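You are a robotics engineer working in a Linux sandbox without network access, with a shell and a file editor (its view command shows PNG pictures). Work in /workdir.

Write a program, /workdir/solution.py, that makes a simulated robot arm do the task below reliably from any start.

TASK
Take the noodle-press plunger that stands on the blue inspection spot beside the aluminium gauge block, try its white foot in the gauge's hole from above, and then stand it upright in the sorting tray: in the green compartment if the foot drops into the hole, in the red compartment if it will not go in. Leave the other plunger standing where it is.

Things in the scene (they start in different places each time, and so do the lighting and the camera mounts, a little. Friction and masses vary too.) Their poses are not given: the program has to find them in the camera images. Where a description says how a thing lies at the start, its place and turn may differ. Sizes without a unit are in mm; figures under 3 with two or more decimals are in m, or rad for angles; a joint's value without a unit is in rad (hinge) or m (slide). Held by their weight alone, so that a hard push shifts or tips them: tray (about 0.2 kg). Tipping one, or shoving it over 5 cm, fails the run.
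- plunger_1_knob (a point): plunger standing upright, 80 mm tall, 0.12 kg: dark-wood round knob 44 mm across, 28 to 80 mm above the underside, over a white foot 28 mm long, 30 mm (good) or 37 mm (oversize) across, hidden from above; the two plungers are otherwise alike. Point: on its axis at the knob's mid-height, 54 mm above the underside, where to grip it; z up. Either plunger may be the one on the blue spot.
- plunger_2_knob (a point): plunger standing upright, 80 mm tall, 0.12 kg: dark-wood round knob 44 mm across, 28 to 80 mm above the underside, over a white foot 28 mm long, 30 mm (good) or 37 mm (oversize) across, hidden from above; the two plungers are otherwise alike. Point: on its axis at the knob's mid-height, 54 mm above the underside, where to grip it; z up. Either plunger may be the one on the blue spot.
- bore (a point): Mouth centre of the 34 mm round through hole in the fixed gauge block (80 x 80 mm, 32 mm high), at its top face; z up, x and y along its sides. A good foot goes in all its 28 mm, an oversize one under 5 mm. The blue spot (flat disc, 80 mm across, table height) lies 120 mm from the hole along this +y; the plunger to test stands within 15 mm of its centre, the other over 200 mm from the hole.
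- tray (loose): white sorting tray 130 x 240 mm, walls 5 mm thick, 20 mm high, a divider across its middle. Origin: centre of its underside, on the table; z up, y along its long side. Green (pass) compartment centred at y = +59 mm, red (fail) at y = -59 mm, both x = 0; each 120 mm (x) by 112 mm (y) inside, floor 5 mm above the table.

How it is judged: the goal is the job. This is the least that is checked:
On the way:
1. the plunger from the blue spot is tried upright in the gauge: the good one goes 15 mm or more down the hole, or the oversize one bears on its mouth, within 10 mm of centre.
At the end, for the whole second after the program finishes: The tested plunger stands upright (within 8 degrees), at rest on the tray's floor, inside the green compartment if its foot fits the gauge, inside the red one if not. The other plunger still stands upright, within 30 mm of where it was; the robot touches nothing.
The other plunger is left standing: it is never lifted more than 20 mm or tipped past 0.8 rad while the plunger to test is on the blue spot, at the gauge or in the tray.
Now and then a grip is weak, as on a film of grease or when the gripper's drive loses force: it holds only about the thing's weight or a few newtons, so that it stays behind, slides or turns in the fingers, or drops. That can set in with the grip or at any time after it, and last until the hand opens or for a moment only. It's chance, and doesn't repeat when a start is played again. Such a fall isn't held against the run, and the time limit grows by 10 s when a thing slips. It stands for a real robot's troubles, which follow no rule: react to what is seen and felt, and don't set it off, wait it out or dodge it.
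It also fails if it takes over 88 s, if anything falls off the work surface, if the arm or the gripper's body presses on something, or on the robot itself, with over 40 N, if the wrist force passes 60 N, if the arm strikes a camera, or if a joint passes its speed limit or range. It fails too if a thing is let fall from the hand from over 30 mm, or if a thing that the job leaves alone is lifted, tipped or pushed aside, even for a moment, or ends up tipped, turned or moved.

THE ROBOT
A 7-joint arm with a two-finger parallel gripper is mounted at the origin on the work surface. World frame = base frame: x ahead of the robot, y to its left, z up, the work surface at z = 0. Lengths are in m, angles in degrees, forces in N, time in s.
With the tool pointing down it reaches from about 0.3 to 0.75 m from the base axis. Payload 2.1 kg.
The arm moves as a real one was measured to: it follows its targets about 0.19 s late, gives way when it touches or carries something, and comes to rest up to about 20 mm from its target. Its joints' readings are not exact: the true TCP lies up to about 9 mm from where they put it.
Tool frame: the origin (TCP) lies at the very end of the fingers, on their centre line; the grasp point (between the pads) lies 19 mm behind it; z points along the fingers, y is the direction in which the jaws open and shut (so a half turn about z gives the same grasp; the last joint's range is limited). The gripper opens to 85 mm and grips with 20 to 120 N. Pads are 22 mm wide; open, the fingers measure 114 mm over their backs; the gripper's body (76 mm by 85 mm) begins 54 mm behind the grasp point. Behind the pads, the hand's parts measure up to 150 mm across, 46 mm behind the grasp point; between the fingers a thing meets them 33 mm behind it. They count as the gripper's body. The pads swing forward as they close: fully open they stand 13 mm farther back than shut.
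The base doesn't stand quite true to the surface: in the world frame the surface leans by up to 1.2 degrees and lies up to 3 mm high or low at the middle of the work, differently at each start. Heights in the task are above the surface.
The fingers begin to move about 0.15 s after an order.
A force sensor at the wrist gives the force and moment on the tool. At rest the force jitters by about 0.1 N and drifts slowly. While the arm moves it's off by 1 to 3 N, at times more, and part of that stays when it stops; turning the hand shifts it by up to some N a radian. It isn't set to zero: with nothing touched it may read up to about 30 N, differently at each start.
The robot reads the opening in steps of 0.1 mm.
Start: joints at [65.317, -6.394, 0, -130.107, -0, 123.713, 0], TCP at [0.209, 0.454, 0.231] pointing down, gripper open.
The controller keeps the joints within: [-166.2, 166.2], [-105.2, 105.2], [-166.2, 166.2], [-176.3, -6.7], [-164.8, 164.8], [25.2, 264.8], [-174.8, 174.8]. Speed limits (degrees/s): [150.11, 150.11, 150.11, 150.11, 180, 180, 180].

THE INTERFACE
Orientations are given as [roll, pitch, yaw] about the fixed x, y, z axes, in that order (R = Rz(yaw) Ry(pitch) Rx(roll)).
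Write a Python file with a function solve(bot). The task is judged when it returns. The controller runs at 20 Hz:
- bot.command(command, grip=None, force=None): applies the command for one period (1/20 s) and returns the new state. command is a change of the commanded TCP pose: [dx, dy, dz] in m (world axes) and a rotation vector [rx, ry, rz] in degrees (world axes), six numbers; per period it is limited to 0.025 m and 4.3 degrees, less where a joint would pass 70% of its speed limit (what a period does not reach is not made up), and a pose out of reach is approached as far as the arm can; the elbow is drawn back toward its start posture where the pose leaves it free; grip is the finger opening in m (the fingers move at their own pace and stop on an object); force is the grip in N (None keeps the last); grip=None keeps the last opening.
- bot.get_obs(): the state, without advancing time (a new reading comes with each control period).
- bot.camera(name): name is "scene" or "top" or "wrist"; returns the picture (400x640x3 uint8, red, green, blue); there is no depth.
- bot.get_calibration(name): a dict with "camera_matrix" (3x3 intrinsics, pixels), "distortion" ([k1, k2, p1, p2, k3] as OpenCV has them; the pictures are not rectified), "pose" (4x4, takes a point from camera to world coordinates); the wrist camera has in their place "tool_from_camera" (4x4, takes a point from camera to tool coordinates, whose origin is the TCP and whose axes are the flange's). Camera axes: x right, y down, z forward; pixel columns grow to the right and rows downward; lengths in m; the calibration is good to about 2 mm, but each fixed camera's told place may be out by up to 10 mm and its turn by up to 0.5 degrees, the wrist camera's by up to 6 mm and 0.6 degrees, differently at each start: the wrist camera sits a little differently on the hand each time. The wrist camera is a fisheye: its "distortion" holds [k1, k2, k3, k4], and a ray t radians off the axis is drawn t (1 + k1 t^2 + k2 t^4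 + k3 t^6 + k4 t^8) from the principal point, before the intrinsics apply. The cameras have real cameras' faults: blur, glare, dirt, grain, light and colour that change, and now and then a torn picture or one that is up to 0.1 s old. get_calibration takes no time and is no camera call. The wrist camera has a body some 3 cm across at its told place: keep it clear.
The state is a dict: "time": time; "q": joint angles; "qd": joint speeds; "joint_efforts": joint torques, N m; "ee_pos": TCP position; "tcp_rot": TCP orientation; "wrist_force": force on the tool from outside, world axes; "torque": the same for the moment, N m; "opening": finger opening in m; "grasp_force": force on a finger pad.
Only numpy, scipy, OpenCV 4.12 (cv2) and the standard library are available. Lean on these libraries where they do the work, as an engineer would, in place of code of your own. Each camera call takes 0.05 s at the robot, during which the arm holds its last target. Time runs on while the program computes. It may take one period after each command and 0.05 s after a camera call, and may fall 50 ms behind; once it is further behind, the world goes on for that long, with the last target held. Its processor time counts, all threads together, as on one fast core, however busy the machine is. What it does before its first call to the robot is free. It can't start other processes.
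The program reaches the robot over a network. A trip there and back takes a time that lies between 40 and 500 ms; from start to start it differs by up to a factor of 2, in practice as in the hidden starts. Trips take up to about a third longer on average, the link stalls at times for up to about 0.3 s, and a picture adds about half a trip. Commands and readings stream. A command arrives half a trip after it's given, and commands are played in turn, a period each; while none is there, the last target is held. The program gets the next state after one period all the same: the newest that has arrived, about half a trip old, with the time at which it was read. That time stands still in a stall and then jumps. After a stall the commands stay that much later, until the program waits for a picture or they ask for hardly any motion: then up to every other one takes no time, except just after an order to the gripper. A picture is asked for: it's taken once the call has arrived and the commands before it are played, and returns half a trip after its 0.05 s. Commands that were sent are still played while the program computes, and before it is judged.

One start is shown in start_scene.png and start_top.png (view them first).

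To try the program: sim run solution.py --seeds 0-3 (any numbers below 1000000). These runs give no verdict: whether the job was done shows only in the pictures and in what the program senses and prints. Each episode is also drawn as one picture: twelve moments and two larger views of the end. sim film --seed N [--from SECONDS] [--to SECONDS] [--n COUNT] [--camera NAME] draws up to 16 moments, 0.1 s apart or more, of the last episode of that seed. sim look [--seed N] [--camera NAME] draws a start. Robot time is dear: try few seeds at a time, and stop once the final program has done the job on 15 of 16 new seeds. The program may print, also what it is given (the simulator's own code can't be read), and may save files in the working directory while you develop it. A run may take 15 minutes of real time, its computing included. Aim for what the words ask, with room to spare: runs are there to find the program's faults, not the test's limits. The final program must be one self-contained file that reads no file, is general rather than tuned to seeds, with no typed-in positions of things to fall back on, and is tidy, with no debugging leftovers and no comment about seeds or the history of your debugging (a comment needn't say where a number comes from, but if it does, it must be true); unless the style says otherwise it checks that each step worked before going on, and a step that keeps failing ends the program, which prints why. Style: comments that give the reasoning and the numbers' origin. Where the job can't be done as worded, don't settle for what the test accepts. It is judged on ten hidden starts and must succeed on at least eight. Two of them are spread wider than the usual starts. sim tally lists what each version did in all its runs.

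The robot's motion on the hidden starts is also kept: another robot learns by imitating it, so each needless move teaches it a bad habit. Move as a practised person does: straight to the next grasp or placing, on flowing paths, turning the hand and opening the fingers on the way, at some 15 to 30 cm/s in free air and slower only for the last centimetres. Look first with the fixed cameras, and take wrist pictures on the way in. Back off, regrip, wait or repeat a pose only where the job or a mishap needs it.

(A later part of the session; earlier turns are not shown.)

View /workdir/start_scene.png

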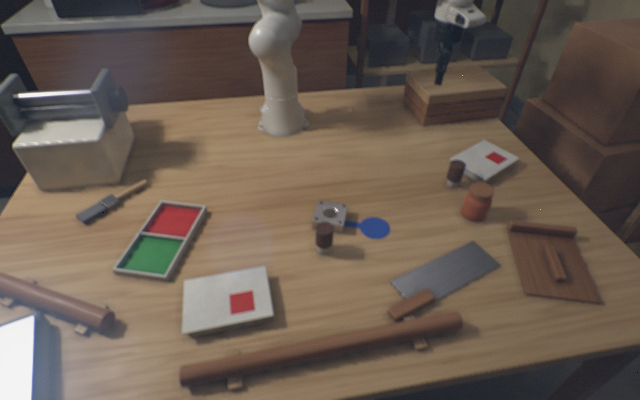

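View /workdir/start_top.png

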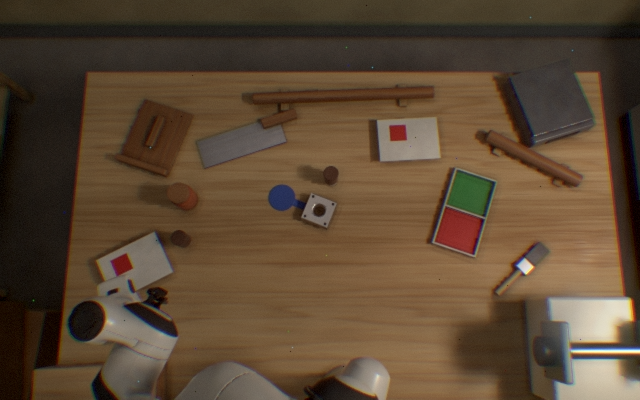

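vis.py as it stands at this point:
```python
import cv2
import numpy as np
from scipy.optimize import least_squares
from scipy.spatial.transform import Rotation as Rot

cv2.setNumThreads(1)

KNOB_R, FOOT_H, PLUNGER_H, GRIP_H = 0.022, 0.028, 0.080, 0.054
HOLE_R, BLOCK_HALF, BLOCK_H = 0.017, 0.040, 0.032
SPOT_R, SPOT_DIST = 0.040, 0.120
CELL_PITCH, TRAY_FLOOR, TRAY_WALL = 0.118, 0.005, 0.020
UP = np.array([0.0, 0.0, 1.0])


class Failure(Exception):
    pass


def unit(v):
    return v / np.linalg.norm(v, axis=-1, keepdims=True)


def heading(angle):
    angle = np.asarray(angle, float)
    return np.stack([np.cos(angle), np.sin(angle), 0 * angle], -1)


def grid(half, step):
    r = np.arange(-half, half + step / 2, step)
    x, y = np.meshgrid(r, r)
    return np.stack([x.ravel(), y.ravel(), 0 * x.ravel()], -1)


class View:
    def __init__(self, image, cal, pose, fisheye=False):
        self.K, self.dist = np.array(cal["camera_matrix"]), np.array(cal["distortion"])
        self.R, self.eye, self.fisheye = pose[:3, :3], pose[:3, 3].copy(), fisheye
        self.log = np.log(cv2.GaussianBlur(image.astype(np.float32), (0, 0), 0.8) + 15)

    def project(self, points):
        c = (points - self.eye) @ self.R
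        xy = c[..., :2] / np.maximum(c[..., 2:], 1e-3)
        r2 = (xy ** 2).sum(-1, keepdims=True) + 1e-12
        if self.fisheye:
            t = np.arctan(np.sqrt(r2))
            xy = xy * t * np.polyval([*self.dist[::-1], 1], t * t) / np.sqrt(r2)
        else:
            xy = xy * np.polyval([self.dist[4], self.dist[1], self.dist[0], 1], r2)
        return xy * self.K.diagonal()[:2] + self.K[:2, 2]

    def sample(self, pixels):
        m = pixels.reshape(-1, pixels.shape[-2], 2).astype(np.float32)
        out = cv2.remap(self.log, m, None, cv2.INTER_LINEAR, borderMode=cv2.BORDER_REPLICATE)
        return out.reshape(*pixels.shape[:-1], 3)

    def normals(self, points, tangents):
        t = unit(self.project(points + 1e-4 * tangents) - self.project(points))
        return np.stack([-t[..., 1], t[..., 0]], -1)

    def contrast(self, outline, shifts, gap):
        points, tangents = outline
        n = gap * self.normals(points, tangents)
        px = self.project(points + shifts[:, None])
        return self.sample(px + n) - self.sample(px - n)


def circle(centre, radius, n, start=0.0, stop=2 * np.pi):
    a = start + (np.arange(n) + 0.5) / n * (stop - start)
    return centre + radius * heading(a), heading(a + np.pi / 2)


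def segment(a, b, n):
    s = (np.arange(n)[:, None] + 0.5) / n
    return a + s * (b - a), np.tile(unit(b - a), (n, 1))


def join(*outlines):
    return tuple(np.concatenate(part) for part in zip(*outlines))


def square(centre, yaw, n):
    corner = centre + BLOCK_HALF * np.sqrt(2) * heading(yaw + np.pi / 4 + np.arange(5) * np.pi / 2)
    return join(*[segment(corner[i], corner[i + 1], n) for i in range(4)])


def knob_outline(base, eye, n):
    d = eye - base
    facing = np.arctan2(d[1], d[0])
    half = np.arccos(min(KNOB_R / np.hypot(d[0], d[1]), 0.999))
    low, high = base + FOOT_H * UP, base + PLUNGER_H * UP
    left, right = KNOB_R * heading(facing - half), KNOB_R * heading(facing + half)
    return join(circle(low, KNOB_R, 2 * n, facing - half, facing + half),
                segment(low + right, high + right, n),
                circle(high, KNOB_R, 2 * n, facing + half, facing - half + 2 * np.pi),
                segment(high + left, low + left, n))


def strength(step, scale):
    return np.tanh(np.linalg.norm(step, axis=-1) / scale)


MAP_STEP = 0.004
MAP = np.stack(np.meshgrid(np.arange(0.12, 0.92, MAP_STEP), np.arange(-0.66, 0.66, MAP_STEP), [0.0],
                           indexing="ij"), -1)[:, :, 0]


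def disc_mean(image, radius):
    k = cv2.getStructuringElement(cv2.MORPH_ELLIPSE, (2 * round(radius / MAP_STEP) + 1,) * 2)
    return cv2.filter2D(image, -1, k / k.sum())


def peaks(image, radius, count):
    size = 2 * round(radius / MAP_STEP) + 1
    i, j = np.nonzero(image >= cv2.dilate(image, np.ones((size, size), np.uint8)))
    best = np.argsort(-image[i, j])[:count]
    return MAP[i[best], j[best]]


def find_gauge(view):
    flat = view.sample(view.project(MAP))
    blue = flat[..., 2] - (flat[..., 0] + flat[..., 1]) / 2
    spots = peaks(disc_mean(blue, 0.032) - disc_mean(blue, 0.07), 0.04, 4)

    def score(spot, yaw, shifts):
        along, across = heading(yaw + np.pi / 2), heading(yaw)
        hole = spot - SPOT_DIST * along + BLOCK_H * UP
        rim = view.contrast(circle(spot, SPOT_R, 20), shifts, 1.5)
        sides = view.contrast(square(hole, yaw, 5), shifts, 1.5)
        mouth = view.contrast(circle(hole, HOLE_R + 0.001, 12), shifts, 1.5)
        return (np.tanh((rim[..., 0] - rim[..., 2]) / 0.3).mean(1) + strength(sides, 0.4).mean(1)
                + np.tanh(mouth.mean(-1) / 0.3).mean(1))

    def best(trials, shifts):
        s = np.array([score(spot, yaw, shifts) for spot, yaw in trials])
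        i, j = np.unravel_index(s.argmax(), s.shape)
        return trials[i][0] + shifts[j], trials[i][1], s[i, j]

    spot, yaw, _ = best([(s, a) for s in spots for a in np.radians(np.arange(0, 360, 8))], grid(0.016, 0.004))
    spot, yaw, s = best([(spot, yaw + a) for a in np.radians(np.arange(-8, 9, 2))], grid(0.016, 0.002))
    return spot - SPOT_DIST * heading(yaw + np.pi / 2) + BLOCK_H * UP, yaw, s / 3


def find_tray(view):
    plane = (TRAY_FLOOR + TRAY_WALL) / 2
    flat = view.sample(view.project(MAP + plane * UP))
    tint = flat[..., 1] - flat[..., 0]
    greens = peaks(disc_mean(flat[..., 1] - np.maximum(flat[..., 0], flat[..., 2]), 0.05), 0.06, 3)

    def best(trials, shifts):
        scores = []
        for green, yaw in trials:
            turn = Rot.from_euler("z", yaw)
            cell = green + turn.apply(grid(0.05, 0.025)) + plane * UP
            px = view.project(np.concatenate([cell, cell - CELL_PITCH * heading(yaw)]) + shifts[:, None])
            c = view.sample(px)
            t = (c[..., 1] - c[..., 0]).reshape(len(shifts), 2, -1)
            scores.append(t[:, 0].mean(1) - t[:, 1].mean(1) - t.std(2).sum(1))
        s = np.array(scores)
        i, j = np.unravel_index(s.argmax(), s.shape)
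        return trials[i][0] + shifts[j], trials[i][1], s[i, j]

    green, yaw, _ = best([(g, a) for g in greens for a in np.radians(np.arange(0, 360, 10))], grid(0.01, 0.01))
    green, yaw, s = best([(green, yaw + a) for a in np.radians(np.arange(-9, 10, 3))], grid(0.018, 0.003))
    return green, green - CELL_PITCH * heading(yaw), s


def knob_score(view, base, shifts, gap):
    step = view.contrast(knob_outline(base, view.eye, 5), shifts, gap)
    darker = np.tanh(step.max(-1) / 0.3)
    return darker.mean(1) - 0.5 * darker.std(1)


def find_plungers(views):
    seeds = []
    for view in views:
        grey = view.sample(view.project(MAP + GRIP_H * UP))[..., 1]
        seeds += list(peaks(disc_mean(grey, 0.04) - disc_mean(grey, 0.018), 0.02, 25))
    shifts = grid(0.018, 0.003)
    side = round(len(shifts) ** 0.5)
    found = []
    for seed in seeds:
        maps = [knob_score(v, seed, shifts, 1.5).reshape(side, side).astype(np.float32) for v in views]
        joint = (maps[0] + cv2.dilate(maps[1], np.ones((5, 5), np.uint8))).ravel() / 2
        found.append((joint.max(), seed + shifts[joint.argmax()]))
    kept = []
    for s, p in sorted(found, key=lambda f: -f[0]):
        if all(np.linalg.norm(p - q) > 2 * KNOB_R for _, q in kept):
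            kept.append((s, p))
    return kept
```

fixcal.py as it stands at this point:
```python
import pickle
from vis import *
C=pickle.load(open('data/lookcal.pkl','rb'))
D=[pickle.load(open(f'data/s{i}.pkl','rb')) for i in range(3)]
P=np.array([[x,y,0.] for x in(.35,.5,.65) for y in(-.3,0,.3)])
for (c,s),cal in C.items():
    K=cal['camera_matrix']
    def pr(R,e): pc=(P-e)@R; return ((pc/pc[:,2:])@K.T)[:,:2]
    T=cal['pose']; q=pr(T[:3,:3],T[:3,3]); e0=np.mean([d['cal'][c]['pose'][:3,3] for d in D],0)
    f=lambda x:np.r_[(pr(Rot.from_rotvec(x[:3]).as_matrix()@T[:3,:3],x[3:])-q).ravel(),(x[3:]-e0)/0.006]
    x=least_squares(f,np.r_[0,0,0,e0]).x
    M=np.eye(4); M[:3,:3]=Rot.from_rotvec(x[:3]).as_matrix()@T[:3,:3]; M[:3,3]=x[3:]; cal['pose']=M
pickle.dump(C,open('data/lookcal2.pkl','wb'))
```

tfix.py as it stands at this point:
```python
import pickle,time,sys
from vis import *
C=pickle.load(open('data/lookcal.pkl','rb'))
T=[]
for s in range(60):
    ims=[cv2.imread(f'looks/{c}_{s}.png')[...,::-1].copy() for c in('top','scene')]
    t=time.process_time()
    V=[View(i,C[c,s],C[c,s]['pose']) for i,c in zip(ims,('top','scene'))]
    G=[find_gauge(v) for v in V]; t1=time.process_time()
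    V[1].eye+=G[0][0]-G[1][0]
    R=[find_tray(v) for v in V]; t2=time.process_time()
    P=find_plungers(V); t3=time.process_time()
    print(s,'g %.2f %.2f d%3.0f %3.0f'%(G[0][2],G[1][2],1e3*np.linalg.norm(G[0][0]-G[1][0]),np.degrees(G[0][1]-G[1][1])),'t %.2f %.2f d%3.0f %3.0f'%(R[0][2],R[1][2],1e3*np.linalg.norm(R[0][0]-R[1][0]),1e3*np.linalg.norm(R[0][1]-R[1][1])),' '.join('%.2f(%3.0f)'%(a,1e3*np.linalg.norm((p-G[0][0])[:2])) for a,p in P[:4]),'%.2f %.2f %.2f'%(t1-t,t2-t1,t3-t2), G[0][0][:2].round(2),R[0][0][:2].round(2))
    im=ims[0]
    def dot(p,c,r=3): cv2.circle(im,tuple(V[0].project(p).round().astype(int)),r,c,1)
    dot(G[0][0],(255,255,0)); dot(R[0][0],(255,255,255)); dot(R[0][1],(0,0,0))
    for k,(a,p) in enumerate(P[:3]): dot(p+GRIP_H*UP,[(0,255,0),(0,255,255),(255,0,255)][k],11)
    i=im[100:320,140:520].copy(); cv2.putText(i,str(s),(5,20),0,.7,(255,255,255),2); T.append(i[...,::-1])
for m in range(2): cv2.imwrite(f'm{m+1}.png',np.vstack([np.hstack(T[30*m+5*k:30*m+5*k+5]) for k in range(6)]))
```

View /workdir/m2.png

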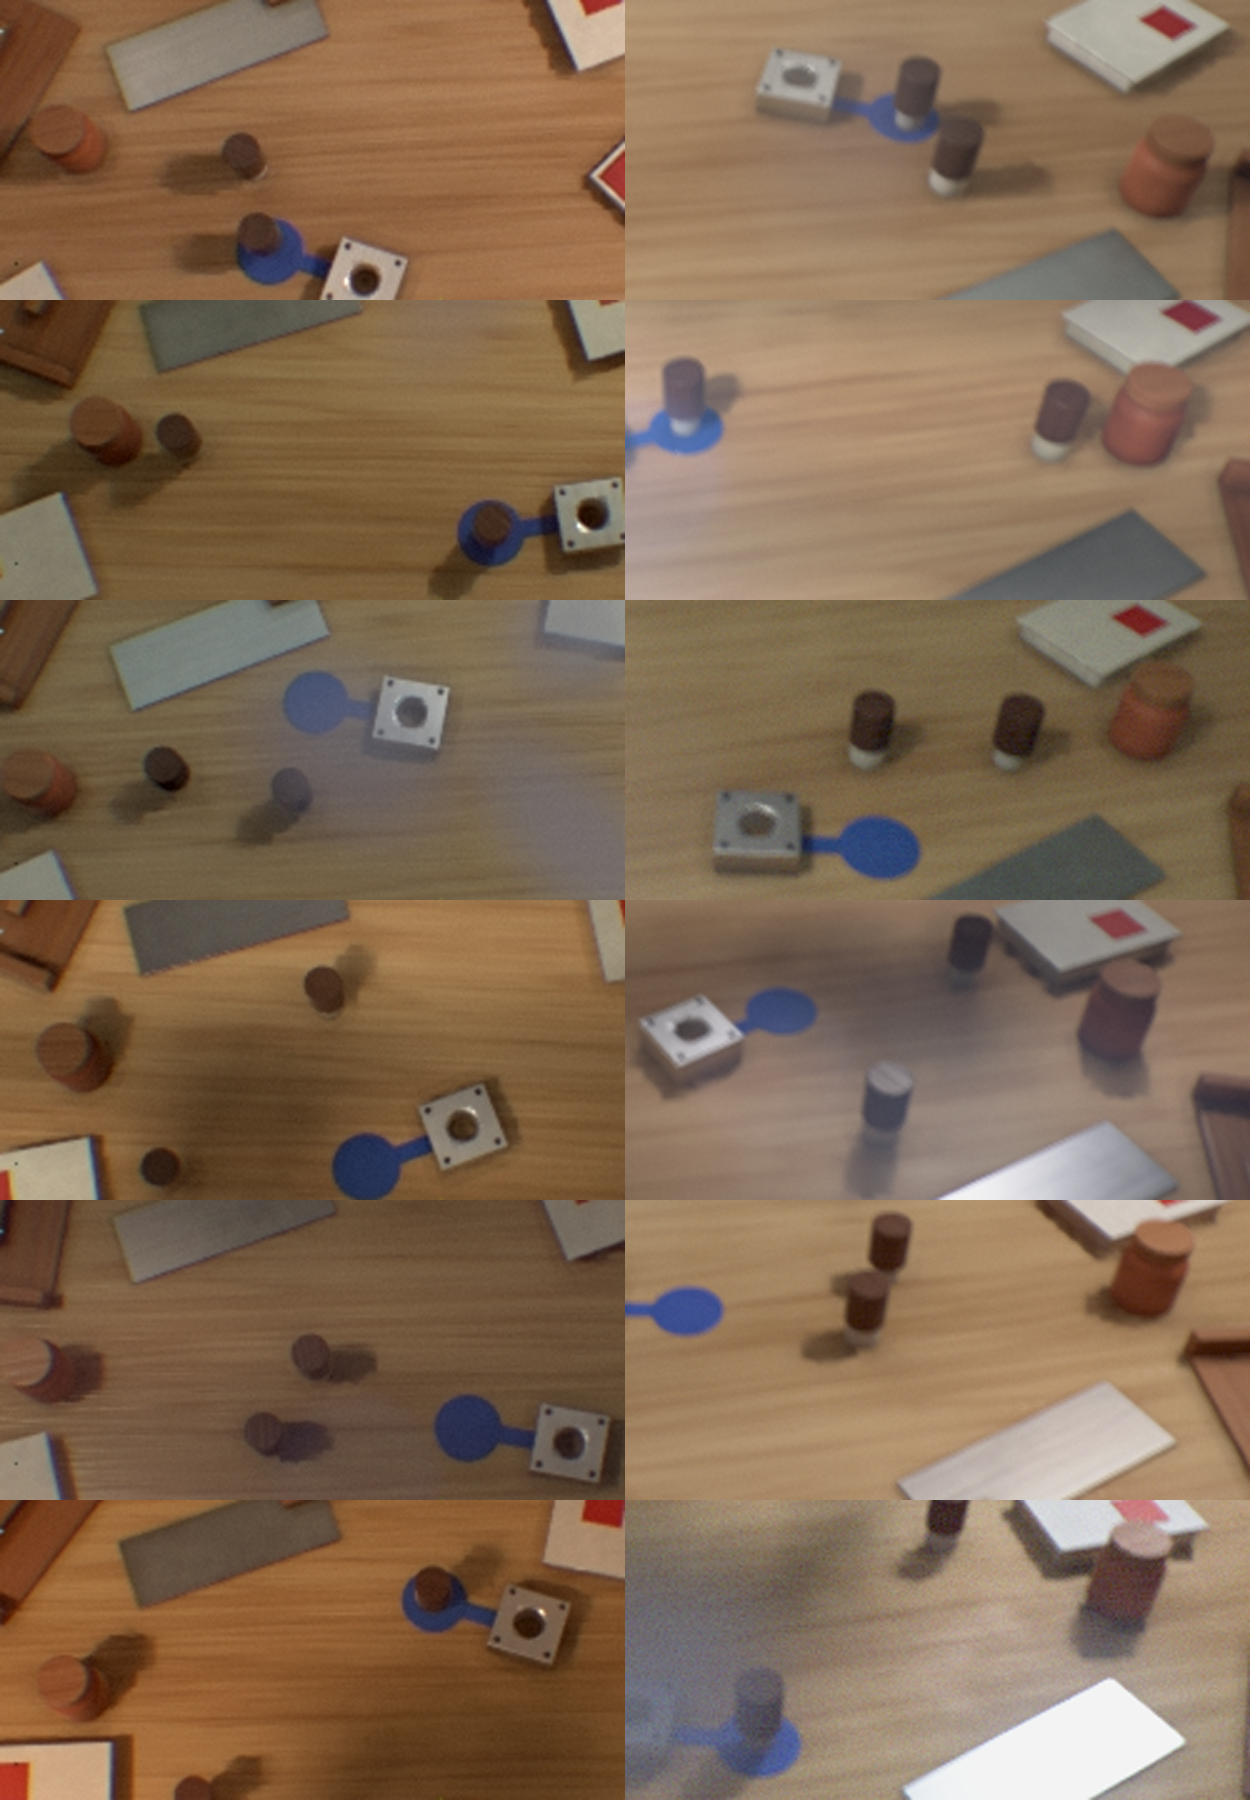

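```bash
cd /workdir; python3 - <<'E'
s=open('vis.py').read()
s=s.replace('''0.8) + 15)
''','''0.8) + 15)
        gx, gy = (cv2.Sobel(self.log, -1, i, 1 - i, scale=1 / 8) for i in (1, 0))
        xx, yy, xy = (cv2.transform(a * b, np.ones((1, 3))) for a, b in ((gx, gx), (gy, gy), (gx, gy)))
        energy = xx + yy + EPS ** 2
        self.edges = cv2.merge([(xx - yy) / energy, 2 * xy / energy])
''')
s=s.replace('''    def sample(self, pixels):
        m = pixels.reshape(-1, pixels.shape[-2], 2).astype(np.float32)
        out = cv2.remap(self.log, m, None, cv2.INTER_LINEAR, borderMode=cv2.BORDER_REPLICATE)
        return out.reshape(*pixels.shape[:-1], 3)
''','''    def sample(self, pixels, image=None):
        m = pixels.reshape(-1, pixels.shape[-2], 2).astype(np.float32)
        out = cv2.remap(self.log if image is None else image, m, None, cv2.INTER_LINEAR,
                        borderMode=cv2.BORDER_REPLICATE)
        return out.reshape(*pixels.shape[:-1], -1)

    def agreement(self, outline, shifts):
        points, tangents = outline
        nx, ny = self.normals(points, tangents).T
        e = self.sample(self.project(points + shifts[:, None]), self.edges)
        return e[..., 0] * (nx * nx - ny * ny) + e[..., 1] * 2 * nx * ny
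''')
s=s.replace('''    step = view.contrast(knob_outline(base, view.eye, 5), shifts, gap)
    darker = np.tanh(step.max(-1) / 0.3)
    return darker.mean(1) - 0.5 * darker.std(1)
''','''    outline = knob_outline(base, view.eye, 5)
    step = view.contrast(outline, shifts, gap)
    darker = np.tanh(step.max(-1) / SC)
    s = view.agreement(outline, shifts)
    s = np.minimum(s, darker)
    return s.mean(1)
''')
s=s.replace("UP = np","import os\nEPS=float(os.environ.get('EPS',.03));SC=float(os.environ.get('SC',.1))\nUP = np")
s=s.replace("np.ones((5, 5), np.uint8))).ravel()","np.ones((7, 7), np.uint8))).ravel()")
open('vis.py','w').write(s)
E
cat > tpl.py <<'E'
import pickle,time,sys,os
from vis import *
C=pickle.load(open('data/lookcal2.pkl','rb'))
GG=pickle.load(open('data/G.pkl','rb')) if os.path.exists('data/G.pkl') else {}
out=[]
for s in range(60):
    ims=[cv2.imread(f'looks/{c}_{s}.png')[...,::-1].copy() for c in('top','scene')]
    V=[View(i,C[c,s],C[c,s]['pose']) for i,c in zip(ims,('top','scene'))]
    if s not in GG: GG[s]=[find_gauge(v) for v in V]
    G=GG[s]
    if s!=51: V[1].eye+=G[0][0]-G[1][0]
    P=[(a,p) for a,p in find_plungers(V) if np.linalg.norm((p-G[0][0])[:2])>.055]
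    out.append([a for a,p in P[:3]])
    if P[1][0]-P[2][0]<.15: print(s,' '.join('%.2f(%3.0f)'%(a,1e3*np.linalg.norm((p-G[0][0])[:2])) for a,p in P[:4]))
o=np.array(out);print(EPS,SC,np.sort(o[:,1])[:8].round(2),np.sort(o[:,2])[-8:].round(2),(o[:,1]-o[:,2]).mean())
pickle.dump(GG,open('data/G.pkl','wb'))
E
export OMP_NUM_THREADS=1; python3 tpl.py; for e in .015 .05; do for c in .05 .2; do EPS=$e SC=$c python3 tpl.py > o$e$c.txt & done; done; wait; cat o.0*.txt; rm o.0*
```

```text
12 0.59(201) 0.47(437) 0.39(454) 0.30(399)
17 0.73(104) 0.50(339) 0.41(346) 0.29(519)
28 0.81(243) 0.65(127) 0.54(286) 0.29(551)
34 0.85(260) 0.55(159) 0.51(291) 0.34(537)
38 0.60(492) 0.53(127) 0.43(280) 0.36(572)
51 0.69(116) 0.56(434) 0.42(169) 0.32(378)
59 0.72(310) 0.65(129) 0.52(378) 0.30(557)
0.03 0.1 [0.47 0.5  0.53 0.55 0.56 0.6  0.65 0.65] [0.53 0.53 0.53 0.53 0.54 0.54 0.54 0.57] 0.28679767
12 0.62(201) 0.49(438) 0.40(454) 0.30(399)
17 0.76(104) 0.53(339) 0.44(342) 0.28(833)
28 0.83(243) 0.67(127) 0.56(286) 0.27(567)
34 0.87(260) 0.56(159) 0.53(291) 0.33(553)
38 0.64(492) 0.58(127) 0.45(280) 0.35(572)
59 0.75(310) 0.67(129) 0.56(378) 0.31(554)
0.015 0.05 [0.49 0.53 0.56 0.58 0.59 0.62 0.64 0.67] [0.55 0.56 0.56 0.57 0.57 0.57 0.57 0.58] 0.2850589
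12 0.56(201) 0.48(437) 0.38(454) 0.30(735)
17 0.73(104) 0.51(337) 0.40(345) 0.29(519)
28 0.81(243) 0.66(127) 0.55(286) 0.28(551)
34 0.86(260) 0.54(159) 0.52(290) 0.37(537)
38 0.60(492) 0.53(127) 0.44(280) 0.35(572)
51 0.66(116) 0.55(434) 0.41(169) 0.32(630)
59 0.71(310) 0.64(129) 0.53(376) 0.30(557)
0.015 0.2 [0.48 0.51 0.53 0.54 0.55 0.61 0.62 0.64] [0.54 0.54 0.54 0.54 0.54 0.54 0.55 0.57] 0.28336045
12 0.54(201) 0.44(439) 0.37(454) 0.31(399)
17 0.70(104) 0.47(339) 0.37(348) 0.28(519)
28 0.78(243) 0.63(127) 0.51(286) 0.28(551)
32 0.71(348) 0.56(315) 0.42(316) 0.29( 60)
34 0.82(260) 0.53(159) 0.49(292) 0.32(553)
38 0.55(492) 0.46(127) 0.38(280) 0.34(572)
51 0.62(116) 0.51(434) 0.40(169) 0.29(378)
59 0.67(310) 0.61(129) 0.49(380) 0.29(557)
0.05 0.05 [0.44 0.46 0.47 0.51 0.53 0.56 0.58 0.6 ] [0.5  0.5  0.5  0.5  0.51 0.51 0.52 0.55] 0.2805019
12 0.54(201) 0.44(439) 0.37(454) 0.31(735)
17 0.69(104) 0.47(339) 0.37(346) 0.29(519)
28 0.78(243) 0.63(127) 0.51(286) 0.30(551)
34 0.82(260) 0.53(159) 0.48(291) 0.35(537)
38 0.55(492) 0.46(127) 0.39(280) 0.36(572)
51 0.61(116) 0.51(434) 0.40(169) 0.29(627)
59 0.66(310) 0.60(129) 0.49(380) 0.30(557)
0.05 0.2 [0.44 0.46 0.47 0.51 0.53 0.57 0.59 0.6 ] [0.5  0.5  0.51 0.51 0.51 0.51 0.51 0.55] 0.27887908
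```

```bash
cd /workdir; cat > tpl2.py <<'E'
import pickle,time,sys,os
from vis import *
C=pickle.load(open('data/lookcal2.pkl','rb'))
GG=pickle.load(open('data/G.pkl','rb'))
T=[]
for s in (12,17,28,34,38,59):
    ims=[cv2.imread(f'looks/{c}_{s}.png')[...,::-1].copy() for c in('top','scene')]
    V=[View(i,C[c,s],C[c,s]['pose']) for i,c in zip(ims,('top','scene'))]
    G=GG[s]; V[1].eye+=G[0][0]-G[1][0]
    P=find_plungers(V)[:3]; row=[]
    sp=G[0][0]+.12*heading(G[0][1]+np.pi/2)-BLOCK_H*UP
    print(s,[[round(float(knob_score(v,p,grid(.021,.003),1.5).max()),2) for v in V] for a,p in P+[(0,sp)]])
    for v,im,(y,x) in zip(V,ims,((135,150),(155,290))):
        b=cv2.resize(im,None,fx=3,fy=3,interpolation=cv2.INTER_CUBIC)
        for a,p in P:
            for u in v.project(knob_outline(p,v.eye,5)[0]): cv2.circle(b,tuple(((u+.5)*3-.5).round().astype(int)),1,(0,255,0),-1)
        row.append(b[3*y:3*y+330,3*x:3*x+750,::-1])
    T.append(np.hstack(row))
cv2.imwrite('m2.png',np.vstack(T))
E
python3 tpl2.py
```

View /workdir/m2.png

```text
12 [[0.76, 0.63], [0.52, 0.42], [0.59, 0.18], [0.66, 0.73]]
17 [[0.65, 0.82], [0.6, 0.38], [0.54, 0.33], [0.66, 0.83]]
28 [[0.82, 0.81], [0.78, 0.77], [0.69, 0.38], [0.78, 0.76]]
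34 [[0.86, 0.84], [0.68, 0.86], [0.65, 0.38], [0.4, 0.12]]
38 [[0.83, 0.87], [0.83, 0.69], [0.53, 0.33], [0.85, 0.67]]
59 [[0.87, 0.7], [0.73, 0.78], [0.6, 0.44], [0.73, 0.79]]
```

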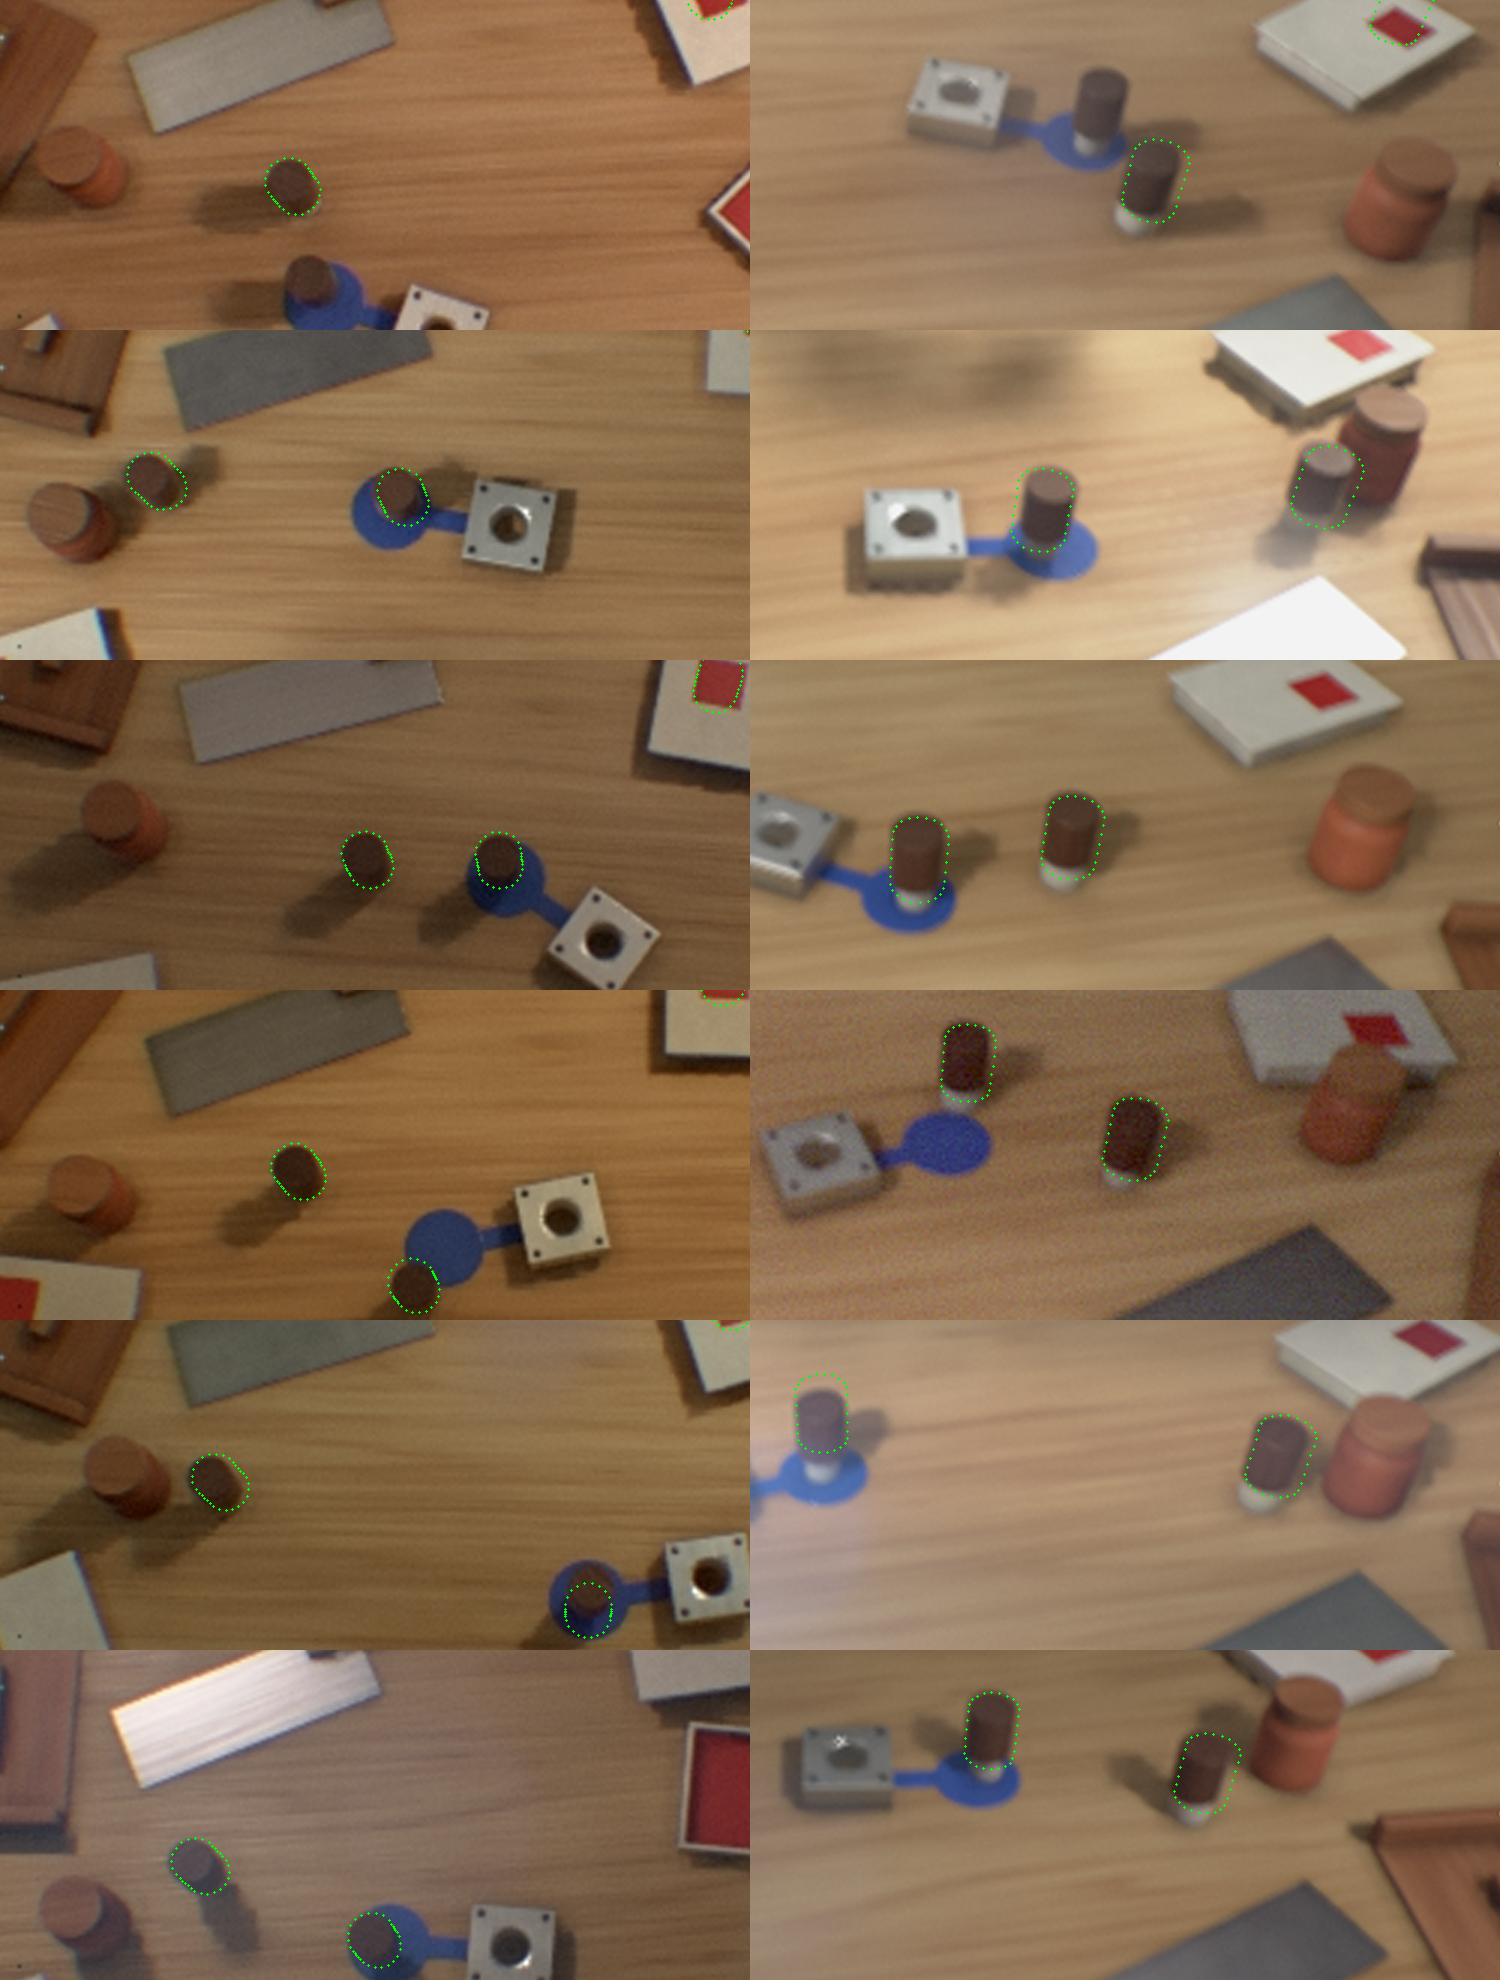

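```bash
cd /workdir; python3 - <<'E'
s=open('vis.py').read()
a=s.index('def find_plungers')
s=s[:a]+'''def find_plungers(views, spot):
    seeds = [spot]
    for view in views:
        grey = view.sample(view.project(MAP + GRIP_H * UP))[..., 1]
        seeds += list(peaks(disc_mean(grey, 0.04) - disc_mean(grey, 0.018), 0.02, 25))
    shifts = grid(0.024, 0.003)
    side = round(len(shifts) ** 0.5)

    def best_near(seed):
        top, scene = (knob_score(v, seed, shifts, 1.5).reshape(side, side).astype(np.float32) for v in views)
        scene = cv2.dilate(scene, np.ones((9, 9), np.uint8))
        joint = ((top + scene + np.minimum(top, scene)) / 3).ravel()
        i = (joint + 0.1 * top.ravel()).argmax()
        return joint[i], seed + shifts[i]

    found = sorted(map(best_near, seeds), key=lambda f: -f[0])[:12]
    kept = []
    for s, p in sorted((best_near(p) for _, p in found), key=lambda f: -f[0]):
        if all(np.linalg.norm(p - q) > 2 * KNOB_R for _, q in kept):
            kept.append((s, p))
    return kept
'''
s=s.replace("'EPS',.03","'EPS',.02")
open('vis.py','w').write(s)
s=open('tpl.py').read()
s=s.replace("find_plungers(V)","find_plungers(V,G[0][0]+.12*heading(G[0][1]+np.pi/2)-BLOCK_H*UP)")
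open('tpl.py','w').write(s)
E
OMP_NUM_THREADS=1 python3 tpl.py
cat vis.py > exp1.py; cat >> exp1.py <<'E'

import pickle,time
def solve(bot):
    log=[];pics=[]
    cal={c:bot.get_calibration(c) for c in('top','scene','wrist')}
    ims=[bot.camera(c) for c in('top','scene')]
    V=[View(i,cal[c],cal[c]['pose']) for i,c in zip(ims,('top','scene'))]
    G=[find_gauge(v) for v in V]; print(G); V[1].eye+=G[0][0]-G[1][0]
    hole,gy,_=G[0]
    P=find_plungers(V,hole+.12*heading(gy+np.pi/2)-BLOCK_H*UP)[:2]; print(P)
    p=min((q for _,q in P),key=lambda q:np.linalg.norm(q-hole))
    o=bot.get_obs()
    S={'p':np.array([.209,.454,.231]),'yaw':65.317}
    def step(p,yaw,**k):
        o=bot.command([*(p-S['p']),0,0,yaw-S['yaw']],**k); S['p']=p;S['yaw']=yaw
        log.append(dict(o,cmd=p.copy(),cyaw=yaw)); return o
    def move(p,yaw,T,hold):
        p0,y0=S['p'],S['yaw'];n=int(T*20)
        for i in range(1,n+1):
            u=i/n;u=u**3*(10-15*u+6*u*u); step(p0+u*(p-p0),y0+u*(yaw-y0))
        for i in range(hold): o=step(p,yaw)
        print('%.2f'%o['time'],(1e3*(o['ee_pos']-p)).round(1),o['tcp_rot'].round(2),o['wrist_force'].round(1))
    def pic():
        im=bot.camera('wrist'); pics.append((im,bot.get_obs()))
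    move(p+[0,0,.18],10,2.5,20);pic()
    move(p+[0,0,.115],10,1,20);pic()
    for d in([.002,0,0],[.002,0,0],[-.004,0,0],[0,.002,0],[0,.002,0],[0,-.004,0]):
        move(S['p']+d,10,.2,16)
    move(np.r_[hole[:2],.12],10,1.2,20);pic()
    move(np.r_[hole[:2],.09],10,.6,20);pic()
    pickle.dump(dict(log=log,pics=pics,cal=cal,ims=ims,G=G,p=p),open('/workdir/data/e1_%d.pkl'%(1000*hole[0]),'wb'))
E
sim run exp1.py --seeds 0-1; ls data
```

```text
17 0.73(103) 0.47(338) 0.42(348) 0.26(421)
43 0.78(340) 0.58(223) 0.44(334) 0.28(537)
0.02 0.1 [0.47 0.58 0.59 0.67 0.68 0.69 0.69 0.69] [0.51 0.51 0.51 0.51 0.52 0.52 0.53 0.54] 0.32908556
seed 0: ran (19.12 s, 0.39 s of it while the program computed)
  peaks (forces smoothed over 0.04 s; joint_speed as a share of its limit): {'wrist_N': 0.93, 'joint_speed': 0.36}
  printed:
    [(array([0.53489685, 0.07251549, 0.032     ]), np.float64(5.689773361501515), np.float32(0.7038544)), (array([0.51440969, 0.07423423, 0.032     ]), np.float64(5.724679946541401), np.float32(0.8602974))]
    [(np.float32(0.9190116), array([0.685, 0.078, 0.   ])), (np.float32(0.899749), array([0.531, 0.366, 0.   ]))]
    4.49 [ 0.3  0.7 -7.1] [-179.78   -0.69   10.92] [  3.7   6.3 -11. ]
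    6.87 [-1.4  0.4 -5.8] [-179.66    0.93   10.88] [  3.7   6.3 -10.8]
    8.22 [-3.4  0.2 -6.5] [-179.64    0.96   10.89] [  3.8   6.3 -10.6]
    9.22 [-5.1  0.1 -6.5] [-179.62    0.93   10.9 ] [  3.7   6.1 -10.7]
    10.22 [-1.2  0.5 -6.6] [-179.63    0.94   10.89] [  3.7   6.2 -10.5]
    11.22 [-1.4  0.5 -6.6] [-179.63    0.95   10.89] [  3.5   6.3 -11. ]
    12.22 [-1.6  0.5 -6.6] [-179.62    0.95   10.89] [  3.8   6.3 -10.8]
    13.22 [-1.2  0.5 -6.7] [-179.65    0.95   10.62] [  3.7   6.  -10.7]
    15.43 [ 2.2 -0.6 -5.5] [-179.32    1.17   10.74] [  3.8   6.1 -10.6]
    17.38 [-2.  -1.5 -3.9] [-179.38    1.02   10.69] [  3.9   6.1 -10.7]
seed 1: ran (19.28 s, 0.43 s of it while the program computed)
  peaks (forces smoothed over 0.04 s; joint_speed as a share of its limit): {'wrist_N': 0.75, 'joint_speed': 0.17}
  printed:
    [(array([0.644     , 0.05407695, 0.032     ]), np.float64(0.5235987755982988), np.float32(0.83401734)), (array([0.66359031, 0.03823423, 0.032     ]), np.float64(0.5585053606381855), np.float32(0.8777747))]
    [(np.float32(0.823955), array([0.499, 0.304, 0.   ])), (np.float32(0.81514835), array([0.588, 0.152, 0.   ]))]
    4.56 [ 0.  -0.3 -6.3] [-179.87   -0.74   11.  ] [ 0.6 -6.1 -2.9]
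    6.94 [-1.4  0.2 -5.3] [-179.7     1.05   10.83] [ 0.8 -5.9 -2.8]
    8.34 [-3.2 -0.2 -5.7] [-179.68    1.05   10.84] [ 0.9 -6.2 -2.6]
    9.34 [-5.1 -0.6 -5.9] [-179.66    1.04   10.84] [ 0.5 -6.1 -2.6]
    10.33 [-1.4  0.3 -6.1] [-179.67    1.06   10.83] [ 0.6 -6.2 -2.8]
    11.34 [-1.9  0.2 -6.2] [-179.67    1.07   10.84] [ 0.7 -6.1 -2.9]
    12.33 [-2.4  0.1 -6.2] [-179.67    1.08   10.84] [ 0.8 -6.4 -2.6]
    13.34 [-1.4  0.4 -6.2] [-179.71    1.08   10.56] [ 0.8 -5.9 -2.6]
    15.53 [-1.  -0.6 -4.7] [179.7   -0.78   9.25] [ 0.6 -6.2 -2.8]
    17.50 [-6.1  0.3 -4.1] [179.97   0.85   9.32] [ 0.7 -6.  -2.8]
seed 0 drawn, picture: /workdir/pics/film_5_0.png
seed 1 drawn, picture: /workdir/pics/film_5_1.png
2 run
G.pkl
e1_534.pkl
e1_644.pkl
lookcal.pkl
lookcal2.pkl
s0.pkl
s1.pkl
s2.pkl
```

```bash
cd /workdir; cat > plot.py <<'E'
import cv2,numpy as np
def plot(rows,fn,W=1700,H=220):
    out=[]
    cols=[(0,0,220),(0,160,0),(220,0,0),(0,150,200),(200,0,200),(150,150,0),(0,0,0),(120,120,120)]
    t0=min(np.min(t) for _,ss in rows for t,y in ss);t1=max(np.max(t) for _,ss in rows for t,y in ss)
    for name,ss in rows:
        im=np.full((H,W,3),255,np.uint8); lo=min(np.min(y) for t,y in ss);hi=max(np.max(y) for t,y in ss)+1e-9
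        X=lambda t:(60+(np.array(t)-t0)/(t1-t0)*(W-70))
        Y=lambda y:(H-15-(np.array(y)-lo)/(hi-lo)*(H-30))
        for t in np.arange(np.ceil(t0),t1): cv2.line(im,(int(X(t)),0),(int(X(t)),H),(225,)*3); cv2.putText(im,'%d'%t,(int(X(t)),H-2),0,.4,(0,0,0))
        for y in np.linspace(lo,hi,5): cv2.line(im,(60,int(Y(y))),(W,int(Y(y))),(225,)*3); cv2.putText(im,'%.1f'%y,(2,int(Y(y))+4),0,.4,(0,0,0))
        for k,(t,y) in enumerate(ss): cv2.polylines(im,[np.c_[X(t),Y(y)].astype(np.int32)],False,cols[k],1,cv2.LINE_AA)
        cv2.putText(im,name,(70,14),0,.5,(0,0,0)); out.append(im)
    cv2.imwrite(fn,np.vstack(out))
E
python3 - <<'E'
import pickle,cv2,numpy as np
from plot import plot
D=[pickle.load(open(f'data/e1_{k}.pkl','rb')) for k in(534,644)]
cv2.imwrite('m1.png',np.hstack([np.vstack([p[0] for p in d['pics']]) for d in D])[...,::-1])
L=D[1]['log']; g=lambda k:np.array([o[k] for o in L]); t=g('time')
r=g('tcp_rot'); r[:,0]=r[:,0]%360-180; r[:,2]-=g('cyaw')
plot([('err',[(t,1e3*(g('ee_pos')-g('cmd'))[:,i].clip(-.015,.015)) for i in range(3)]),('rot',[(t,r[:,i].clip(-3,3)) for i in range(3)]),('F',[(t,(g('wrist_force')-g('wrist_force')[0])[:,i]) for i in range(3)]),('M',[(t,10*(g('torque')-g('torque')[0])[:,i]) for i in range(3)]),('z',[(t,1e3*g('ee_pos')[:,2]),(t,1e3*g('cmd')[:,2])]),('q',[(t,(g('q')-g('q')[130])[:,i].clip(-1,1)) for i in range(7)])],'m2.png')
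E
```

View /workdir/m1.png

View /workdir/m2.png

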